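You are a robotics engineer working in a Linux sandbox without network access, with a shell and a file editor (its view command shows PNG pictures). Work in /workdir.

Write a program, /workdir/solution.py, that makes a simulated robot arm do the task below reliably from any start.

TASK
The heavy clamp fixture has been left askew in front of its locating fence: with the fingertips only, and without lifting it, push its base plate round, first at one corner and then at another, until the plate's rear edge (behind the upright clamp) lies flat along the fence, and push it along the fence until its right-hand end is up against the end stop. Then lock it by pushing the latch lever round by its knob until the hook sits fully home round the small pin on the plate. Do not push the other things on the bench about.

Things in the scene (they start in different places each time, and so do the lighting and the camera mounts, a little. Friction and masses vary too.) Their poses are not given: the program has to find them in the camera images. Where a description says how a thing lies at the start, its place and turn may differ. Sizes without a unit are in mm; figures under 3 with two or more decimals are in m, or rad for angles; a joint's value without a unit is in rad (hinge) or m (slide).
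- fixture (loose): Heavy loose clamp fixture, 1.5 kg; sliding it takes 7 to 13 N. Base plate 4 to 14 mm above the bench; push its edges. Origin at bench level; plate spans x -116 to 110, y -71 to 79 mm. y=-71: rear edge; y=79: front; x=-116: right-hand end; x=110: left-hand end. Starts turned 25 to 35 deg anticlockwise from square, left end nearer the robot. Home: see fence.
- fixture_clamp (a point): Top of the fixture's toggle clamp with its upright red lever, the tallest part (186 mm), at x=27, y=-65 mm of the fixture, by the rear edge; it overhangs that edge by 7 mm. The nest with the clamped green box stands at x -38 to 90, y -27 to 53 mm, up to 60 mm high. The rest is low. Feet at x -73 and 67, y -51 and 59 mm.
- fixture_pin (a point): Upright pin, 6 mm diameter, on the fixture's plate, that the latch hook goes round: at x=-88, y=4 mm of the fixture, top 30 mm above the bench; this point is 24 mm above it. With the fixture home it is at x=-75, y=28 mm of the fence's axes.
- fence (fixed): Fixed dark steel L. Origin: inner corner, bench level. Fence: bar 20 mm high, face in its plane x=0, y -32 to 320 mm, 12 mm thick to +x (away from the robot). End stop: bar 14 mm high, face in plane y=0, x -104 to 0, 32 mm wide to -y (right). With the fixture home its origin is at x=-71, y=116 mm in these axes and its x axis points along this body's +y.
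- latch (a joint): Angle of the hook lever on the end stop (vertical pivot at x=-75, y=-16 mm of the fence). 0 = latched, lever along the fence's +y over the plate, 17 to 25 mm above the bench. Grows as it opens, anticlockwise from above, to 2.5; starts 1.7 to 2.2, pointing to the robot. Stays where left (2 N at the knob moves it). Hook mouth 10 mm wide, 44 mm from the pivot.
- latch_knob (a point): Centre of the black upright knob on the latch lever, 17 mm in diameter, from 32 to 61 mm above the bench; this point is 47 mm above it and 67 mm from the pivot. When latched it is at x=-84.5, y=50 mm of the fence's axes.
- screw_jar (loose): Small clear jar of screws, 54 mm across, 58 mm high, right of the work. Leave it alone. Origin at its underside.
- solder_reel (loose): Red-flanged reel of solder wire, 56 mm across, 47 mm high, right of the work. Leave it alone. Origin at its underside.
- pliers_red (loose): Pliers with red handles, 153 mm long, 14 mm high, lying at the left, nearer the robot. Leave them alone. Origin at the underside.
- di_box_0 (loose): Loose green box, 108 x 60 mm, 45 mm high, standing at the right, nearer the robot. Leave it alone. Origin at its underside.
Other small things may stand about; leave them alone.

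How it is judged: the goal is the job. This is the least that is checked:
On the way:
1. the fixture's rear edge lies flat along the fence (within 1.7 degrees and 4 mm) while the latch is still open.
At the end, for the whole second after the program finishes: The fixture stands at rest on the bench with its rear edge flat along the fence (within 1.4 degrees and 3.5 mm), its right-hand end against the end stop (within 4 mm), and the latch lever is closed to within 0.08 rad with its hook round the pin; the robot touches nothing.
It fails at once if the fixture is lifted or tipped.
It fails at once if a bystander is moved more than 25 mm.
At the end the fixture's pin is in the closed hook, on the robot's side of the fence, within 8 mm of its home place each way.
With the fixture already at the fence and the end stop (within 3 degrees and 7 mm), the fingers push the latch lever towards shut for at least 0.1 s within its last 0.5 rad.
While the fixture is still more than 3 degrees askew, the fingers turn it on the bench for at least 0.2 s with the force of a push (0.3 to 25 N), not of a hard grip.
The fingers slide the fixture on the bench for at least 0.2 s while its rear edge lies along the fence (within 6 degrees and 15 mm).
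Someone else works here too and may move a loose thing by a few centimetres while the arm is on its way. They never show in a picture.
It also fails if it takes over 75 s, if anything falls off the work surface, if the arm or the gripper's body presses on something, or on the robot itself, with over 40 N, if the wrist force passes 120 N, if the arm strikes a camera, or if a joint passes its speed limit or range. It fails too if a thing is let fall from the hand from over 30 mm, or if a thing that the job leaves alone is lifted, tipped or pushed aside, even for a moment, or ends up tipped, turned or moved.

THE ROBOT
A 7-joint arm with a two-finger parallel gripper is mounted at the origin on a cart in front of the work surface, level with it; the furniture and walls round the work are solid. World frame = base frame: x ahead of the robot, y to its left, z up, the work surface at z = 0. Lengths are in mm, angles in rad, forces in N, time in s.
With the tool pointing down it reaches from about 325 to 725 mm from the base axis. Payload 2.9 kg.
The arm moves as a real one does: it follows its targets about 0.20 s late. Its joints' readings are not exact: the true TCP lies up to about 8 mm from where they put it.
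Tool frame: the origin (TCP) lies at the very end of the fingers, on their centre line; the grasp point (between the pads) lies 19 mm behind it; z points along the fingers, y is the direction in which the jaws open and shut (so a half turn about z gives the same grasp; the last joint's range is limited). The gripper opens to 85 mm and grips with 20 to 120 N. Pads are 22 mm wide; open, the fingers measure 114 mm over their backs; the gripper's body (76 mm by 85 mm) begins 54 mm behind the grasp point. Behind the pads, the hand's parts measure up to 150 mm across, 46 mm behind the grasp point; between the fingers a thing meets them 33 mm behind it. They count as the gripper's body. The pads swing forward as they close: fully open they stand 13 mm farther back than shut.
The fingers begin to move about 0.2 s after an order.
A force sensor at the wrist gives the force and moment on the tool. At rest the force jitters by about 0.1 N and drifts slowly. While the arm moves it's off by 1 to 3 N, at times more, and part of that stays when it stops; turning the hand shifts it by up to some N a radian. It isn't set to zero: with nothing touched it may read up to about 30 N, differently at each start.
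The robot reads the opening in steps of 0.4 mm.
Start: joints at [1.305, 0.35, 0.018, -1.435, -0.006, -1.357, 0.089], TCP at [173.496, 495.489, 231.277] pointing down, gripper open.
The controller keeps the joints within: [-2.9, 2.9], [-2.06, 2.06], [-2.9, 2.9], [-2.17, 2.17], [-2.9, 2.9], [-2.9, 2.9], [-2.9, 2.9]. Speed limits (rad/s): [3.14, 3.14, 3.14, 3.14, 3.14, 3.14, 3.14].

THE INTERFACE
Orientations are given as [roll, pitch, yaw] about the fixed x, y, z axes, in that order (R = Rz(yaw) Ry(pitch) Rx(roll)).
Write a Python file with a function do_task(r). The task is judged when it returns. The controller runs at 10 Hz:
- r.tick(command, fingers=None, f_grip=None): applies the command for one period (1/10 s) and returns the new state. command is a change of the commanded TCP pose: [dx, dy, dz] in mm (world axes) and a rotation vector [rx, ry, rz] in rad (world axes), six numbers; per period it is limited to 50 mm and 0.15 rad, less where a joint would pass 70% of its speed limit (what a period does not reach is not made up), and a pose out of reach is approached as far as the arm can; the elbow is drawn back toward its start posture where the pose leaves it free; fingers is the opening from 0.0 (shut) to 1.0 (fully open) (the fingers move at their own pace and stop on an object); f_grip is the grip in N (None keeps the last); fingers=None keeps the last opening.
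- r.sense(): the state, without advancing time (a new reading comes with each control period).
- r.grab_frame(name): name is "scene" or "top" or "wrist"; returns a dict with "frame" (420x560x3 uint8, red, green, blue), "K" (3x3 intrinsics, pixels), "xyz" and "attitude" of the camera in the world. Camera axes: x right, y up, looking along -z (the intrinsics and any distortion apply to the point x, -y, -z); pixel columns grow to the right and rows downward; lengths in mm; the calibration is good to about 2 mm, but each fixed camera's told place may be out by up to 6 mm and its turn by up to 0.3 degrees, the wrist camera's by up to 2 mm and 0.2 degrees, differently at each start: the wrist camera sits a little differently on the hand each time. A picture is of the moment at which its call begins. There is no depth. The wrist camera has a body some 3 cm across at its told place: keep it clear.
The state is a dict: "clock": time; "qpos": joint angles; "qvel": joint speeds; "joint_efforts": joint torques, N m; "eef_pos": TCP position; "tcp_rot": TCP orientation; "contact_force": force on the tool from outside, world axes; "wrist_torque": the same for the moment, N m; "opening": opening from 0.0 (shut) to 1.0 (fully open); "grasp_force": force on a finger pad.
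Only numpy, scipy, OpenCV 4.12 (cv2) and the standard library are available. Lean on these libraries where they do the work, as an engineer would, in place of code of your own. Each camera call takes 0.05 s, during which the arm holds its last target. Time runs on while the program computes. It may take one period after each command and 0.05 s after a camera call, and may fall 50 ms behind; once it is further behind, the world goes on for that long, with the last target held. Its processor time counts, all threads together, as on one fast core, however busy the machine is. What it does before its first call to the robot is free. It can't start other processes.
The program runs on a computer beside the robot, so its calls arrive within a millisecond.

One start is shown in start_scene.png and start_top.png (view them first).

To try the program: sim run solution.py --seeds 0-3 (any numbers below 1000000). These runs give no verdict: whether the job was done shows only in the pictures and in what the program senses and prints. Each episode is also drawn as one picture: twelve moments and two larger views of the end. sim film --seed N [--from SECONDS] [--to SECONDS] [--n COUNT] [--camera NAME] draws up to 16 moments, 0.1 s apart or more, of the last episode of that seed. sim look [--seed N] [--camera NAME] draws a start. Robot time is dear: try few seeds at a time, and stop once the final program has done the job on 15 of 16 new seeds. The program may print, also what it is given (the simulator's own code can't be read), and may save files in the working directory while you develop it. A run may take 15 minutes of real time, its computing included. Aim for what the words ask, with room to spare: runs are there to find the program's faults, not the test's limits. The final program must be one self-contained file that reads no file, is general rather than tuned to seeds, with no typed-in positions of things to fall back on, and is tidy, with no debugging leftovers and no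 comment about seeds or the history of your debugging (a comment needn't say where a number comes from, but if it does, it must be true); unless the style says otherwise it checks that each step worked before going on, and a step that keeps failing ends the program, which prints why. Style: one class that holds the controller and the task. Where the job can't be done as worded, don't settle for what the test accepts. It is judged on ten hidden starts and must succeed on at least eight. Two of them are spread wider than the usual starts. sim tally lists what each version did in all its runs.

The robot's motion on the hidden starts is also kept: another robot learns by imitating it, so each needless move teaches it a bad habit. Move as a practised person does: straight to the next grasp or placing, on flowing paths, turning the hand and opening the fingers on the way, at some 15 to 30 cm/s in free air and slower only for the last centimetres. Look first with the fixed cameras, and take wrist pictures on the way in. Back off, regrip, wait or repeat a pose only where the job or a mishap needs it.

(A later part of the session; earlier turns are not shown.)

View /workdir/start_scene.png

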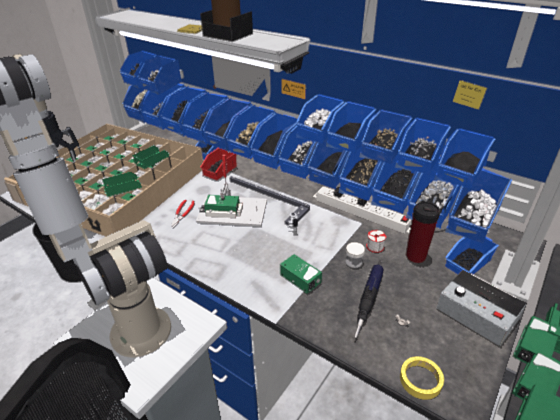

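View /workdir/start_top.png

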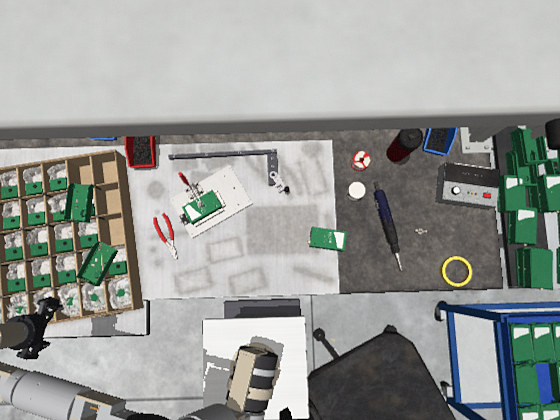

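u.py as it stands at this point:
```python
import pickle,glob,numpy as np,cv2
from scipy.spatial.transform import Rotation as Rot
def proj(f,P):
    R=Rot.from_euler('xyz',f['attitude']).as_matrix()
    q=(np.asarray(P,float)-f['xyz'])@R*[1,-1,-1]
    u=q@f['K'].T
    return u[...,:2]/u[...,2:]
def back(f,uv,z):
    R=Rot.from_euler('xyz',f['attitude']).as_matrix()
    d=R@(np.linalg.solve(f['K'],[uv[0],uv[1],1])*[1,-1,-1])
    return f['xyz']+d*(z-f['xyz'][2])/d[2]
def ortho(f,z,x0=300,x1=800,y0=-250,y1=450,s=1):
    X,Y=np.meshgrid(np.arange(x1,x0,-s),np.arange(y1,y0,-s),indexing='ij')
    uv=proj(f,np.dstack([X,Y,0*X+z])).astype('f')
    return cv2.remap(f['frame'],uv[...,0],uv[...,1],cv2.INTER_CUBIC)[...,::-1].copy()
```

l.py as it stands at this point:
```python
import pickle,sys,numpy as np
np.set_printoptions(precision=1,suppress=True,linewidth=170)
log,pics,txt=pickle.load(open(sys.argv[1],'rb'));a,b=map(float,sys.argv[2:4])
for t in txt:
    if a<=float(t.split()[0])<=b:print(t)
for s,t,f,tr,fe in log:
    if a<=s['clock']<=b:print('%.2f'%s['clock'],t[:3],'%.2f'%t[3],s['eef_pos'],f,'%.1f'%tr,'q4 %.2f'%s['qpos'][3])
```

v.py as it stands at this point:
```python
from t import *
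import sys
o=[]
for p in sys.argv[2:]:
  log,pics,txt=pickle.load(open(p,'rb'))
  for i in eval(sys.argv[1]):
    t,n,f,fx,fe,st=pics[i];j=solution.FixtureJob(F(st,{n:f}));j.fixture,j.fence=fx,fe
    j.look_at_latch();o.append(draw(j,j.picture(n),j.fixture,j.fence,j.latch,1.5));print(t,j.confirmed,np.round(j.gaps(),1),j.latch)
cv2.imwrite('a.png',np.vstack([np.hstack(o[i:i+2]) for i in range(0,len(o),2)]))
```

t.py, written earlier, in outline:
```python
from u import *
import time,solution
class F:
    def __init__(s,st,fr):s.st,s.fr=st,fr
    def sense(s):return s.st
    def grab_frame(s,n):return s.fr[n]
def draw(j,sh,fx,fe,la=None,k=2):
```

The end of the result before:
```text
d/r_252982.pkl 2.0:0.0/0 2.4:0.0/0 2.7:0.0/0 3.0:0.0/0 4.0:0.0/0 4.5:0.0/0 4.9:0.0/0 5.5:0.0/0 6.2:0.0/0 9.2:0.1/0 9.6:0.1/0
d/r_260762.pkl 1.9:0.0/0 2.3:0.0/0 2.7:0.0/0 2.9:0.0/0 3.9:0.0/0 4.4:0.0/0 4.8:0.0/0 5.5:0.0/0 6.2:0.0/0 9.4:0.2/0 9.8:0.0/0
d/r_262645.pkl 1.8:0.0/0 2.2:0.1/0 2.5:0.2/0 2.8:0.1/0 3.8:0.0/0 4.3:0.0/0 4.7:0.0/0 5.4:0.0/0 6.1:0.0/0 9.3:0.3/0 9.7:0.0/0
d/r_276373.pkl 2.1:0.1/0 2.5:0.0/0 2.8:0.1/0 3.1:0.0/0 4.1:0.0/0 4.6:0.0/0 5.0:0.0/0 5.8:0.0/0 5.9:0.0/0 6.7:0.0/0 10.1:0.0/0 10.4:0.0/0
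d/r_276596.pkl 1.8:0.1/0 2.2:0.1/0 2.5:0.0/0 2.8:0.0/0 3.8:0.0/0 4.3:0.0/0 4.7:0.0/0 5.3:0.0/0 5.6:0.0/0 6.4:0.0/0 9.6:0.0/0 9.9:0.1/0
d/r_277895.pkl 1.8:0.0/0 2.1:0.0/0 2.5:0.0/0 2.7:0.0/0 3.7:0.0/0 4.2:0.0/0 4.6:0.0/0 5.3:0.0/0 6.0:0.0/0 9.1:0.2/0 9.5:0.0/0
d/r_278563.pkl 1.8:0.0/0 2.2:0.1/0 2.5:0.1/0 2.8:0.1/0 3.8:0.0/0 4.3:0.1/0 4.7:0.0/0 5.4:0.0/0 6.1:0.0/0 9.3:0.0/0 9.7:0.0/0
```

```bash
cd /workdir; for i in 7 8 9 10 11 12 13 14 15; do echo $i $(sim look --seed $i --camera top | grep -o '/workdir[^ ]*png'); done > looks.txt; python3 - <<'E'
from u import *
P=[pickle.load(open(p,'rb'))[1]['top']['frame'][...,::-1].astype(float) for p in sorted(glob.glob('d/p0*'))]
for l in open('looks.txt'):
    s,p=l.split()[:2];im=cv2.resize(cv2.imread(p),(560,420));print(s,np.argmin([abs(im-q).mean() for q in P]))
E
```

```text
7 13
8 1
9 0
10 9
11 4
12 6
13 12
14 2
15 5
```

```bash
cd /workdir; cat solution.py dbg_tail.py > dev.py; sim run dev.py --seeds 7,9,12,14 | cut -c1-200
cp dev.py dev2.py; cat >> dev2.py <<'E'
_s=Dbg.survey;_l=Dbg.look_on_way_in
def sv(s):
    _s(s);s.fixture=s.fixture+[30,18,0,.1];s.skip=2
def lk(s):
    s.skip-=1
    if s.skip<0:_l(s)
Dbg.survey=sv;Dbg.look_on_way_in=lk
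E
sim run dev2.py --seeds 10,11 | cut -c1-200
```

```text
seed 7: ran (20.46 s, 0.06 s of it while the program computed)
  peaks (forces smoothed over 0.04 s; joint_speed as a share of its limit): {'wrist_N': 22.42, 'joint_speed': 0.55}
  printed:
    0.00 survey None fx [428.421  53.065  -0.      2.124] fe [ 567.564 -141.669   -0.      -0.023] gaps [142.4  20.9  76.2] latch 2.083 F [0. 0. 0.] tipz 228.4
    5.56 push True fx [491.687  47.847  -1.263   1.525] fe [ 563.604 -146.78    -1.263   -0.023] gaps [ 2.9  8.1 75.3] latch 2.083 F [-9.1 -1.4  8.2] tipz 8.0
    8.26 push True fx [493.482  48.249  -1.454   1.511] fe [ 563.604 -146.78    -1.454   -0.023] gaps [-0.4  7.9 74.8] latch 2.083 F [-12.7  -0.6  12. ] tipz 5.5
    11.16 look_from_afar True fx [496.84   51.723  -1.455   1.549] fe [ 563.604 -146.78    -1.455   -0.023] gaps [ 0.5  0.2 80.9] latch 2.083 F [-0.3 -0.3 -0.6] tipz 9.3
    13.11 push True fx [496.84   51.723  -1.455   1.549] fe [ 563.604 -146.78    -1.455   -0.023] gaps [ 0.5  0.2 80.9] latch 2.083 F [-4.6 12.6  0.2] tipz 6.5
    14.81 look_at_latch False fx [492.424 -31.946  -1.456   1.541] fe [ 558.948 -148.171   -1.455   -0.029] gaps [-1.2 -1.  -1.8] latch 2.083 F [0.1 0.6 0.1] tipz 107.9
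    15.46 look_at_latch False fx [491.924 -31.931  -1.456   1.541] fe [ 558.449 -148.156   -1.455   -0.029] gaps [-1.2 -1.  -1.8] latch 2.103 F [-0.5  0.1 -0.4] tipz 94.9
    18.31 push True fx [491.924 -31.931  -1.456   1.541] fe [ 558.449 -148.156   -1.455   -0.029] gaps [-1.2 -1.  -1.8] latch -0.151 F [-9.3  0.5  5.2] tipz 49.7
    19.11 look_at_latch True fx [492.109 -29.568  -1.457   1.531] fe [ 559.176 -148.206   -1.455   -0.032] gaps [-1.1  0.8 -0.1] latch -0.039 F [ 0.8 -0.2 -0.1] tipz 107.6
    Done: the fixture is home and latched.
    d/r_277693.pkl
seed 9: ran (20.56 s, 0.06 s of it while the program computed)
  peaks (forces smoothed over 0.04 s; joint_speed as a share of its limit): {'wrist_N': 21.25, 'joint_speed': 0.54}
  printed:
    0.00 survey None fx [450.022  30.162  -0.      2.195] fe [ 594.252 -160.192   -0.       0.032] gaps [136.6  14.4  80.2] latch 1.705 F [0. 0. 0.] tipz 228.5
    5.76 push True fx [495.495  32.85   -1.043   1.597] fe [ 584.648 -168.493   -1.043    0.032] gaps [10.9 12.3 87.7] latch 1.705 F [-10.2   1.5   9.2] tipz 4.8
    8.66 push True fx [502.292  31.584  -1.134   1.539] fe [ 584.648 -168.493   -1.134    0.032] gaps [-2.  12.4 82.3] latch 1.705 F [-11.4  -0.3   7.7] tipz 5.7
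    11.56 look_from_afar True fx [508.491  37.403  -1.136   1.606] fe [ 584.648 -168.493   -1.136    0.032] gaps [-1.2 -1.8 92.2] latch 1.705 F [-0.4 -0.2 -0.4] tipz 9.6
    13.51 push True fx [508.491  37.403  -1.136   1.606] fe [ 584.648 -168.493   -1.136    0.032] gaps [-1.2 -1.8 92.2] latch 1.705 F [-5.3 11.  -0.2] tipz 6.6
    15.11 look_at_latch False fx [510.857 -55.109  -1.138   1.595] fe [ 583.776 -167.018   -1.136    0.025] gaps [-1.  -0.8 -2.4] latch 1.705 F [-0.2  0.2 -0.1] tipz 108.1
    15.86 look_at_latch False fx [511.038 -55.099  -1.138   1.594] fe [ 583.944 -167.016   -1.136    0.025] gaps [-1.  -0.8 -2.4] latch 1.721 F [ 0.2 -0.6  0.2] tipz 90.7
    18.41 push True fx [511.038 -55.099  -1.138   1.594] fe [ 583.944 -167.016   -1.136    0.025] gaps [-1.  -0.8 -2.4] latch -0.167 F [-13.3   2.2   7.6] tipz 49.3
    19.21 look_at_latch True fx [509.931 -53.439  -1.139   1.591] fe [ 583.875 -167.975   -1.136    0.028] gaps [-1.2  0.6  0. ] latch -0.028 F [-0.6 -0.6  0.2] tipz 107.7
    Done: the fixture is home and latched.
    d/r_250583.pkl
seed 12: ran (19.61 s, 0.06 s of it while the program computed)
  peaks (forces smoothed over 0.04 s; joint_speed as a share of its limit): {'wrist_N': 22.85, 'joint_speed': 0.6}
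  printed:
    0.00 survey None fx [449.14  128.074  -0.      2.005] fe [586.701 -37.389  -0.     -0.034] gaps [129.4  27.4  42.3] latch 2.126 F [0. 0. 0.] tipz 228.4
    5.01 push True fx [503.471 108.143  -0.867   1.623] fe [585.536 -47.338  -0.867  -0.034] gaps [26.1  6.5 34.2] latch 2.126 F [-9.7 -1.2  9.4] tipz 5.3
    7.71 push True fx [515.249 108.483  -1.03    1.5  ] fe [585.536 -47.338  -1.03   -0.034] gaps [ 0.6  8.8 34.8] latch 2.126 F [-12.6  -1.4  11.1] tipz 5.3
    10.61 look_from_afar True fx [519.728 111.05   -1.03    1.538] fe [585.536 -47.338  -1.03   -0.034] gaps [ 0.3  0.  40. ] latch 2.126 F [-0.3 -0.3 -0.1] tipz 9.5
    12.16 push True fx [519.728 111.05   -1.03    1.538] fe [585.536 -47.338  -1.03   -0.034] gaps [ 0.3  0.  40. ] latch 2.126 F [ 0.  12.5 -1.8] tipz 4.0
    13.86 look_at_latch False fx [515.028  71.341  -1.032   1.537] fe [581.407 -45.199  -1.03   -0.036] gaps [-0.2 -0.8 -2. ] latch 2.126 F [-0.1  0.2  2.4] tipz 106.3
    14.51 look_at_latch False fx [514.828  70.842  -1.032   1.538] fe [581.221 -45.691  -1.03   -0.036] gaps [-0.2 -0.8 -2. ] latch 2.162 F [-0.5  0.1  0.1] tipz 94.2
    17.46 push True fx [514.828  70.842  -1.032   1.538] fe [581.221 -45.691  -1.03   -0.036] gaps [-0.2 -0.8 -2. ] latch -0.172 F [-13.1   4.    9.2] tipz 49.3
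    18.26 look_at_latch True fx [515.529  72.927  -1.032   1.53 ] fe [582.552 -46.51   -1.03   -0.038] gaps [0.1 0.8 0.6] latch -0.023 F [0.4 0.5 0.4] tipz 107.6
    Done: the fixture is home and latched.
    d/r_257572.pkl
seed 14: ran (20.07 s, 0.07 s of it while the program computed)
  peaks (forces smoothed over 0.04 s; joint_speed as a share of its limit): {'wrist_N': 19.55, 'joint_speed': 0.58}
  printed:
    0.00 survey None fx [456.83  130.672  -0.      2.192] fe [605.539 -39.199  -0.      0.048] gaps [140.3  17.8  61.5] latch 1.932 F [0. 0. 0.] tipz 228.4
    5.47 push True fx [517.783 124.696  -1.802   1.583] fe [606.062 -53.547  -1.802   0.048] gaps [ 4.6 12.9 63.8] latch 1.932 F [-10.7  -1.9   9.7] tipz 6.1
    8.28 push True fx [520.647 124.79   -1.801   1.561] fe [606.062 -53.547  -1.801   0.048] gaps [-0.5 12.5 62.3] latch 1.932 F [-9.8 -0.9  6.6] tipz 5.2
    11.18 look_from_afar True fx [525.497 128.958  -1.802   1.622] fe [606.062 -53.547  -1.802   0.048] gaps [ 1.   0.4 70.1] latch 1.932 F [-0.4 -0.3  0.3] tipz 9.8
    12.82 push True fx [525.497 128.958  -1.802   1.622] fe [606.062 -53.547  -1.802   0.048] gaps [ 1.   0.4 70.1] latch 1.932 F [-4.4  8.8  0.3] tipz 6.1
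    14.53 look_at_latch False fx [528.409  58.263  -1.803   1.608] fe [602.547 -52.584  -1.802   0.039] gaps [-1.4 -1.  -2.5] latch 1.932 F [-1.5 -0.9 -0.2] tipz 107.2
    15.18 look_at_latch False fx [528.178  57.753  -1.803   1.608] fe [602.317 -53.093  -1.802   0.039] gaps [-1.4 -1.  -2.5] latch 1.953 F [-0.7 -1.4  0.7] tipz 93.8
    17.93 push True fx [528.178  57.753  -1.803   1.608] fe [602.317 -53.093  -1.802   0.039] gaps [-1.4 -1.  -2.5] latch -0.15 F [-10.1   1.9   5.6] tipz 49.6
    18.73 look_at_latch True fx [526.856  60.294  -1.804   1.599] fe [601.932 -53.651  -1.802   0.035] gaps [-0.8  0.9  0. ] latch -0.039 F [-0.   0.3  0.4] tipz 107.6
    Done: the fixture is home and latched.
    d/r_252728.pkl
seed 7 drawn, picture: /workdir/pics/film_30_7.png
seed 9 drawn, picture: /workdir/pics/film_30_9.png
seed 12 drawn, picture: /workdir/pics/film_30_12.png
seed 14 drawn, picture: /workdir/pics/film_30_14.png
4 run
seed 10: ran (20.47 s, 0.07 s of it while the program computed)
  peaks (forces smoothed over 0.04 s; joint_speed as a share of its limit): {'wrist_N': 24.05, 'joint_speed': 0.56}
  printed:
    0.00 survey None fx [493.46  112.926  -0.      2.113] fe [629.817 -46.671  -0.     -0.032] gaps [141.6  18.8  39.8] latch 1.909 F [0. 0. 0.] tipz 228.4
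    5.78 push True fx [547.463 111.6    -3.204   1.538] fe [626.45  -54.874  -3.204  -0.032] gaps [13.2 13.4 47.8] latch 1.909 F [-11.3   1.5   7.9] tipz 5.2
    8.68 push True fx [555.708 108.451  -3.239   1.484] fe [626.45  -54.874  -3.239  -0.032] gaps [-0.9 11.4 41.3] latch 1.909 F [-14.2  -0.4  12. ] tipz 5.5
    11.57 look_from_afar True fx [559.993 111.271  -3.241   1.533] fe [626.45  -54.874  -3.241  -0.032] gaps [ 0.1  1.4 47.5] latch 1.909 F [-0.1  0.   0.1] tipz 9.8
    13.12 push True fx [559.993 111.271  -3.241   1.533] fe [626.45  -54.874  -3.241  -0.032] gaps [ 0.1  1.4 47.5] latch 1.909 F [-3.  11.6 -1.2] tipz 6.0
    14.82 look_at_latch False fx [557.52   60.338  -3.242   1.532] fe [623.295 -56.119  -3.241  -0.039] gaps [-0.8 -0.8 -2.2] latch 1.909 F [ 0.2  0.7 -1.6] tipz 106.4
    15.47 look_at_latch False fx [556.819  59.859  -3.242   1.532] fe [622.607 -56.59   -3.241  -0.038] gaps [-0.8 -0.8 -2.2] latch 1.931 F [-0.3 -0.7  0. ] tipz 92.6
    18.32 push True fx [556.819  59.859  -3.242   1.532] fe [622.607 -56.59   -3.241  -0.038] gaps [-0.8 -0.8 -2.2] latch -0.185 F [-11.1   4.7   7.4] tipz 49.5
    19.12 look_at_latch True fx [557.101  62.117  -3.243   1.523] fe [623.528 -55.138  -3.241  -0.04 ] gaps [-0.9  0.9 -2. ] latch -0.03 F [-0.2  0.1  0.1] tipz 107.6
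    Done: the fixture is home and latched.
    d/r_265594.pkl
seed 11: ran (18.61 s, 0.06 s of it while the program computed)
  peaks (forces smoothed over 0.04 s; joint_speed as a share of its limit): {'wrist_N': 25.51, 'joint_speed': 0.43}
  printed:
    0.00 survey None fx [519.646  37.698  -0.      1.993] fe [ 654.404 -165.157   -0.      -0.043] gaps [125.9  27.9  78.4] latch 2.144 F [0. 0. 0.] tipz 228.4
    5.51 push True fx [578.821  22.274  -3.06    1.625] fe [ 659.658 -171.826   -3.06    -0.043] gaps [29.2  7.2 71.8] latch 2.144 F [-10.3  -0.5   4.5] tipz 4.9
    8.31 push True fx [593.48   20.168  -3.248   1.484] fe [ 659.658 -171.826   -3.248   -0.043] gaps [-1.3  8.5 70. ] latch 2.144 F [-11.9  -0.5  10.9] tipz 5.8
    11.21 look_from_afar True fx [596.656  21.397  -3.25    1.523] fe [ 659.658 -171.826   -3.25    -0.043] gaps [-0.1  0.8 74. ] latch 2.144 F [ 0.4 -0.5  0.4] tipz 10.4
    12.96 push True fx [596.656  21.397  -3.25    1.523] fe [ 659.658 -171.826   -3.25    -0.043] gaps [-0.1  0.8 74. ] latch 2.144 F [-2.4 10.4  1.2] tipz 6.4
    14.66 look_at_latch False fx [593.753 -52.857  -3.25    1.527] fe [ 659.658 -171.826   -3.25    -0.043] gaps [-0. -0.  0.] latch 2.144 F [-0.2  0.2  0.1] tipz 108.8
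    15.31 look_at_latch False fx [592.868 -51.762  -3.25    1.523] fe [ 658.263 -171.011   -3.25    -0.048] gaps [-0. -0.  0.] latch 2.179 F [-0.4 -0.8  0.2] tipz 97.3
    17.16 push False fx [592.868 -51.762  -3.25    1.523] fe [ 658.263 -171.011   -3.25    -0.048] gaps [-0. -0.  0.] latch 0.653 F [-23.2  -0.4   3.6] tipz 50.2
    17.26 travel False fx [592.868 -51.762  -3.25    1.523] fe [ 658.263 -171.011   -3.25    -0.048] gaps [-0. -0.  0.] latch 0.653 F [-26.4   3.    3.9] tipz 50.1
    17.26 look_at_latch False fx [592.944 -49.815  -3.25    1.515] fe [ 657.305 -169.626   -3.25    -0.056] gaps [-0. -0.  0.] latch 1.023 F [-26.4   3.    3.9] tipz 50.1
    Stopped: the latch has been pushed, but the wrist camera cannot confirm the result
    d/r_253900.pkl
seed 10 drawn, picture: /workdir/pics/film_32_10.png
seed 11 drawn, picture: /workdir/pics/film_32_11.png
2 run
```

```bash
cd /workdir; python3 l.py d/r_253900.pkl 15.4 18; python3 v.py '[-3,-2,-1,-1]' d/r_253900.pkl; python3 - <<'E'
from t import *
for p in sorted(glob.glob('d/r_*')):
  log,pics,txt=pickle.load(open(p,'rb'));T=[float(t.split()[0]) for t in txt if ' push ' in t]
  print(p,np.array([np.linalg.norm(l[2][:2]) for l in log if T[-1]-2.2<l[0]['clock']<T[-1]]).round().astype(int))
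E
```

View /workdir/a.png

```text
15.86 travel True fx [592.868 -51.762  -3.25    1.523] fe [ 658.263 -171.011   -3.25    -0.048] gaps [-0. -0.  0.] latch 2.179 F [0.1 0.1 0.4] tipz 54.7
17.16 push False fx [592.868 -51.762  -3.25    1.523] fe [ 658.263 -171.011   -3.25    -0.048] gaps [-0. -0.  0.] latch 0.653 F [-23.2  -0.4   3.6] tipz 50.2
17.26 travel False fx [592.868 -51.762  -3.25    1.523] fe [ 658.263 -171.011   -3.25    -0.048] gaps [-0. -0.  0.] latch 0.653 F [-26.4   3.    3.9] tipz 50.1
17.26 look_at_latch False fx [592.944 -49.815  -3.25    1.515] fe [ 657.305 -169.626   -3.25    -0.056] gaps [-0. -0.  0.] latch 1.023 F [-26.4   3.    3.9] tipz 50.1
15.46 [ 548.8 -262.6   70.4] 1.72 [ 545. -260.   84.] [ 0.2 -0.9 -0.3] -2.9 q4 -1.39
15.56 [ 547.1 -260.6   57.2] 1.72 [ 547.8 -260.9   77.1] [0.1 0.3 0. ] -2.9 q4 -1.38
15.66 [ 543.7 -256.6   49.9] 1.72 [ 551.6 -262.7   69.3] [ 4.  -0.4  1.2] -2.9 q4 -1.39
15.76 [ 539.  -251.    46.9] 1.72 [ 548.1 -260.9   59.1] [-0.9 -1.7  0.2] -2.9 q4 -1.41
15.86 [ 537.2 -248.9   46.8] 1.72 [ 544.4 -255.7   51.5] [0.2 0.1 0.6] -2.9 q4 -1.43
15.96 [ 535.  -246.2   46.8] 1.72 [ 540.5 -250.8   45.7] [ 1.2  0.6 -0.4] -2.9 q4 -1.45
16.06 [ 532.1 -243.6   46.8] 1.69 [ 537.9 -246.7   43.7] [ 0.6  1.  -0.4] -2.9 q4 -1.46
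16.16 [ 529.4 -240.8   46.8] 1.66 [ 535.8 -243.6   44.6] [ 0.6  0.8 -0.1] -2.9 q4 -1.47
16.26 [ 525.4 -236.3   46.8] 1.60 [ 533.5 -241.6   45.5] [ 2.6 -1.7 -2.1] -2.9 q4 -1.49
16.36 [ 520.6 -229.6   46.8] 1.53 [ 529.3 -240.7   46.2] [ 2.3 -0.1  0. ] -2.9 q4 -1.50
16.46 [ 515.7 -220.5   46.8] 1.44 [ 523.1 -239.9   46.4] [-0.7 -1.  -0.1] -2.9 q4 -1.52
16.56 [ 511.7 -209.9   46.8] 1.33 [ 517.9 -233.9   46.5] [ 0.1 -2.9 -0.8] -2.9 q4 -1.54
16.66 [ 509.5 -198.9   46.8] 1.23 [ 512.3 -226.    46.6] [-2.7 -1.9 -0.7] -2.9 q4 -1.56
16.76 [ 508.9 -187.9   46.8] 1.13 [ 507.4 -216.9   46.7] [-3.5 -1.8 -0.4] -2.9 q4 -1.58
16.86 [ 510.  -177.    46.8] 1.03 [ 503.9 -208.6   46.8] [-3.5 -2.9  0.3] -2.9 q4 -1.59
16.96 [ 512.7 -166.4   46.8] 0.93 [ 501.5 -198.3   46.7] [-9.2 -2.4  2. ] -2.9 q4 -1.60
17.06 [ 517.  -156.5   46.9] 0.83 [ 500.5 -188.3   46.7] [-16.1  -3.2   4.9] -2.9 q4 -1.61
17.16 [ 500.8 -178.1   47.1] 0.73 [ 500.8 -178.1   46.9] [-23.2  -0.4   3.6] -2.9 q4 -1.61
17.26 [ 502.9 -164.8   46.9] 0.73 [ 502.9 -164.8   46.9] [-26.4   3.    3.9] -2.9 q4 -1.61
d/r_250583.pkl [ 0  1  0  0  2  3  3  4  2  5  5  4  3  3  4  3  3  3  3  3 10 13]
d/r_252728.pkl [ 1  0  1  2  2  2  3  3  2  4  4  3  5  5  4  3  2  2  3  2  3 10]
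d/r_252982.pkl [ 0  0  1  1  2  2  3  3  2  3  2  1  1  3  5  1  1  1  1  1  8 13]
d/r_253900.pkl [ 1  1  1  1  1  0  4  2  0  1  1  1  3  2  1  3  3  4  5 10 16 23]
d/r_257572.pkl [ 2  2  2  3  2  3  3  3  3  1  1  2  4  3  3  2  2  2  3  3  9 14]
d/r_260762.pkl [ 0  1  2  4  3  2  3  5  4  6  5  1  1  3  2  1  3  1  1  1  5 10]
d/r_262645.pkl [ 1  1  1  2  1  2  3  3  5  6  5  4  4  3  4  2  2  3  3  2  9 14]
d/r_265594.pkl [0 0 1 1 2 2 2 4 5 5 4 5 6 3 3 3 3 3 3 3 3 7]
d/r_276373.pkl [0 0 0 2 3 4 3 4 6 6 6 8 5 5 5 4 4 4 4 5 4 7]
d/r_276596.pkl [1 1 1 1 2 3 3 2 4 6 2 5 4 3 3 0 0 1 0 0 0 9]
d/r_277693.pkl [0 0 3 2 3 3 3 4 4 4 4 2 3 4 3 3 2 2 2 2 1 9]
d/r_277895.pkl [1 1 1 2 3 3 3 4 4 6 6 4 3 3 4 3 1 2 2 2 2 2]
d/r_278563.pkl [ 2  2  3  4  3  3  3  3  8  5  2  5  6  4  3  2  3  3  3  2  9 14]
Traceback (most recent call last):
  File "/workdir/v.py", line 8, in <module>
    j.look_at_latch();o.append(draw(j,j.picture(n),j.fixture,j.fence,j.latch,1.5));print(t,j.confirmed,np.round(j.gaps(),1),j.latch)
                                                                                           ^^^^^^^^^^^
AttributeError: 'FixtureJob' object has no attribute 'confirmed'
```

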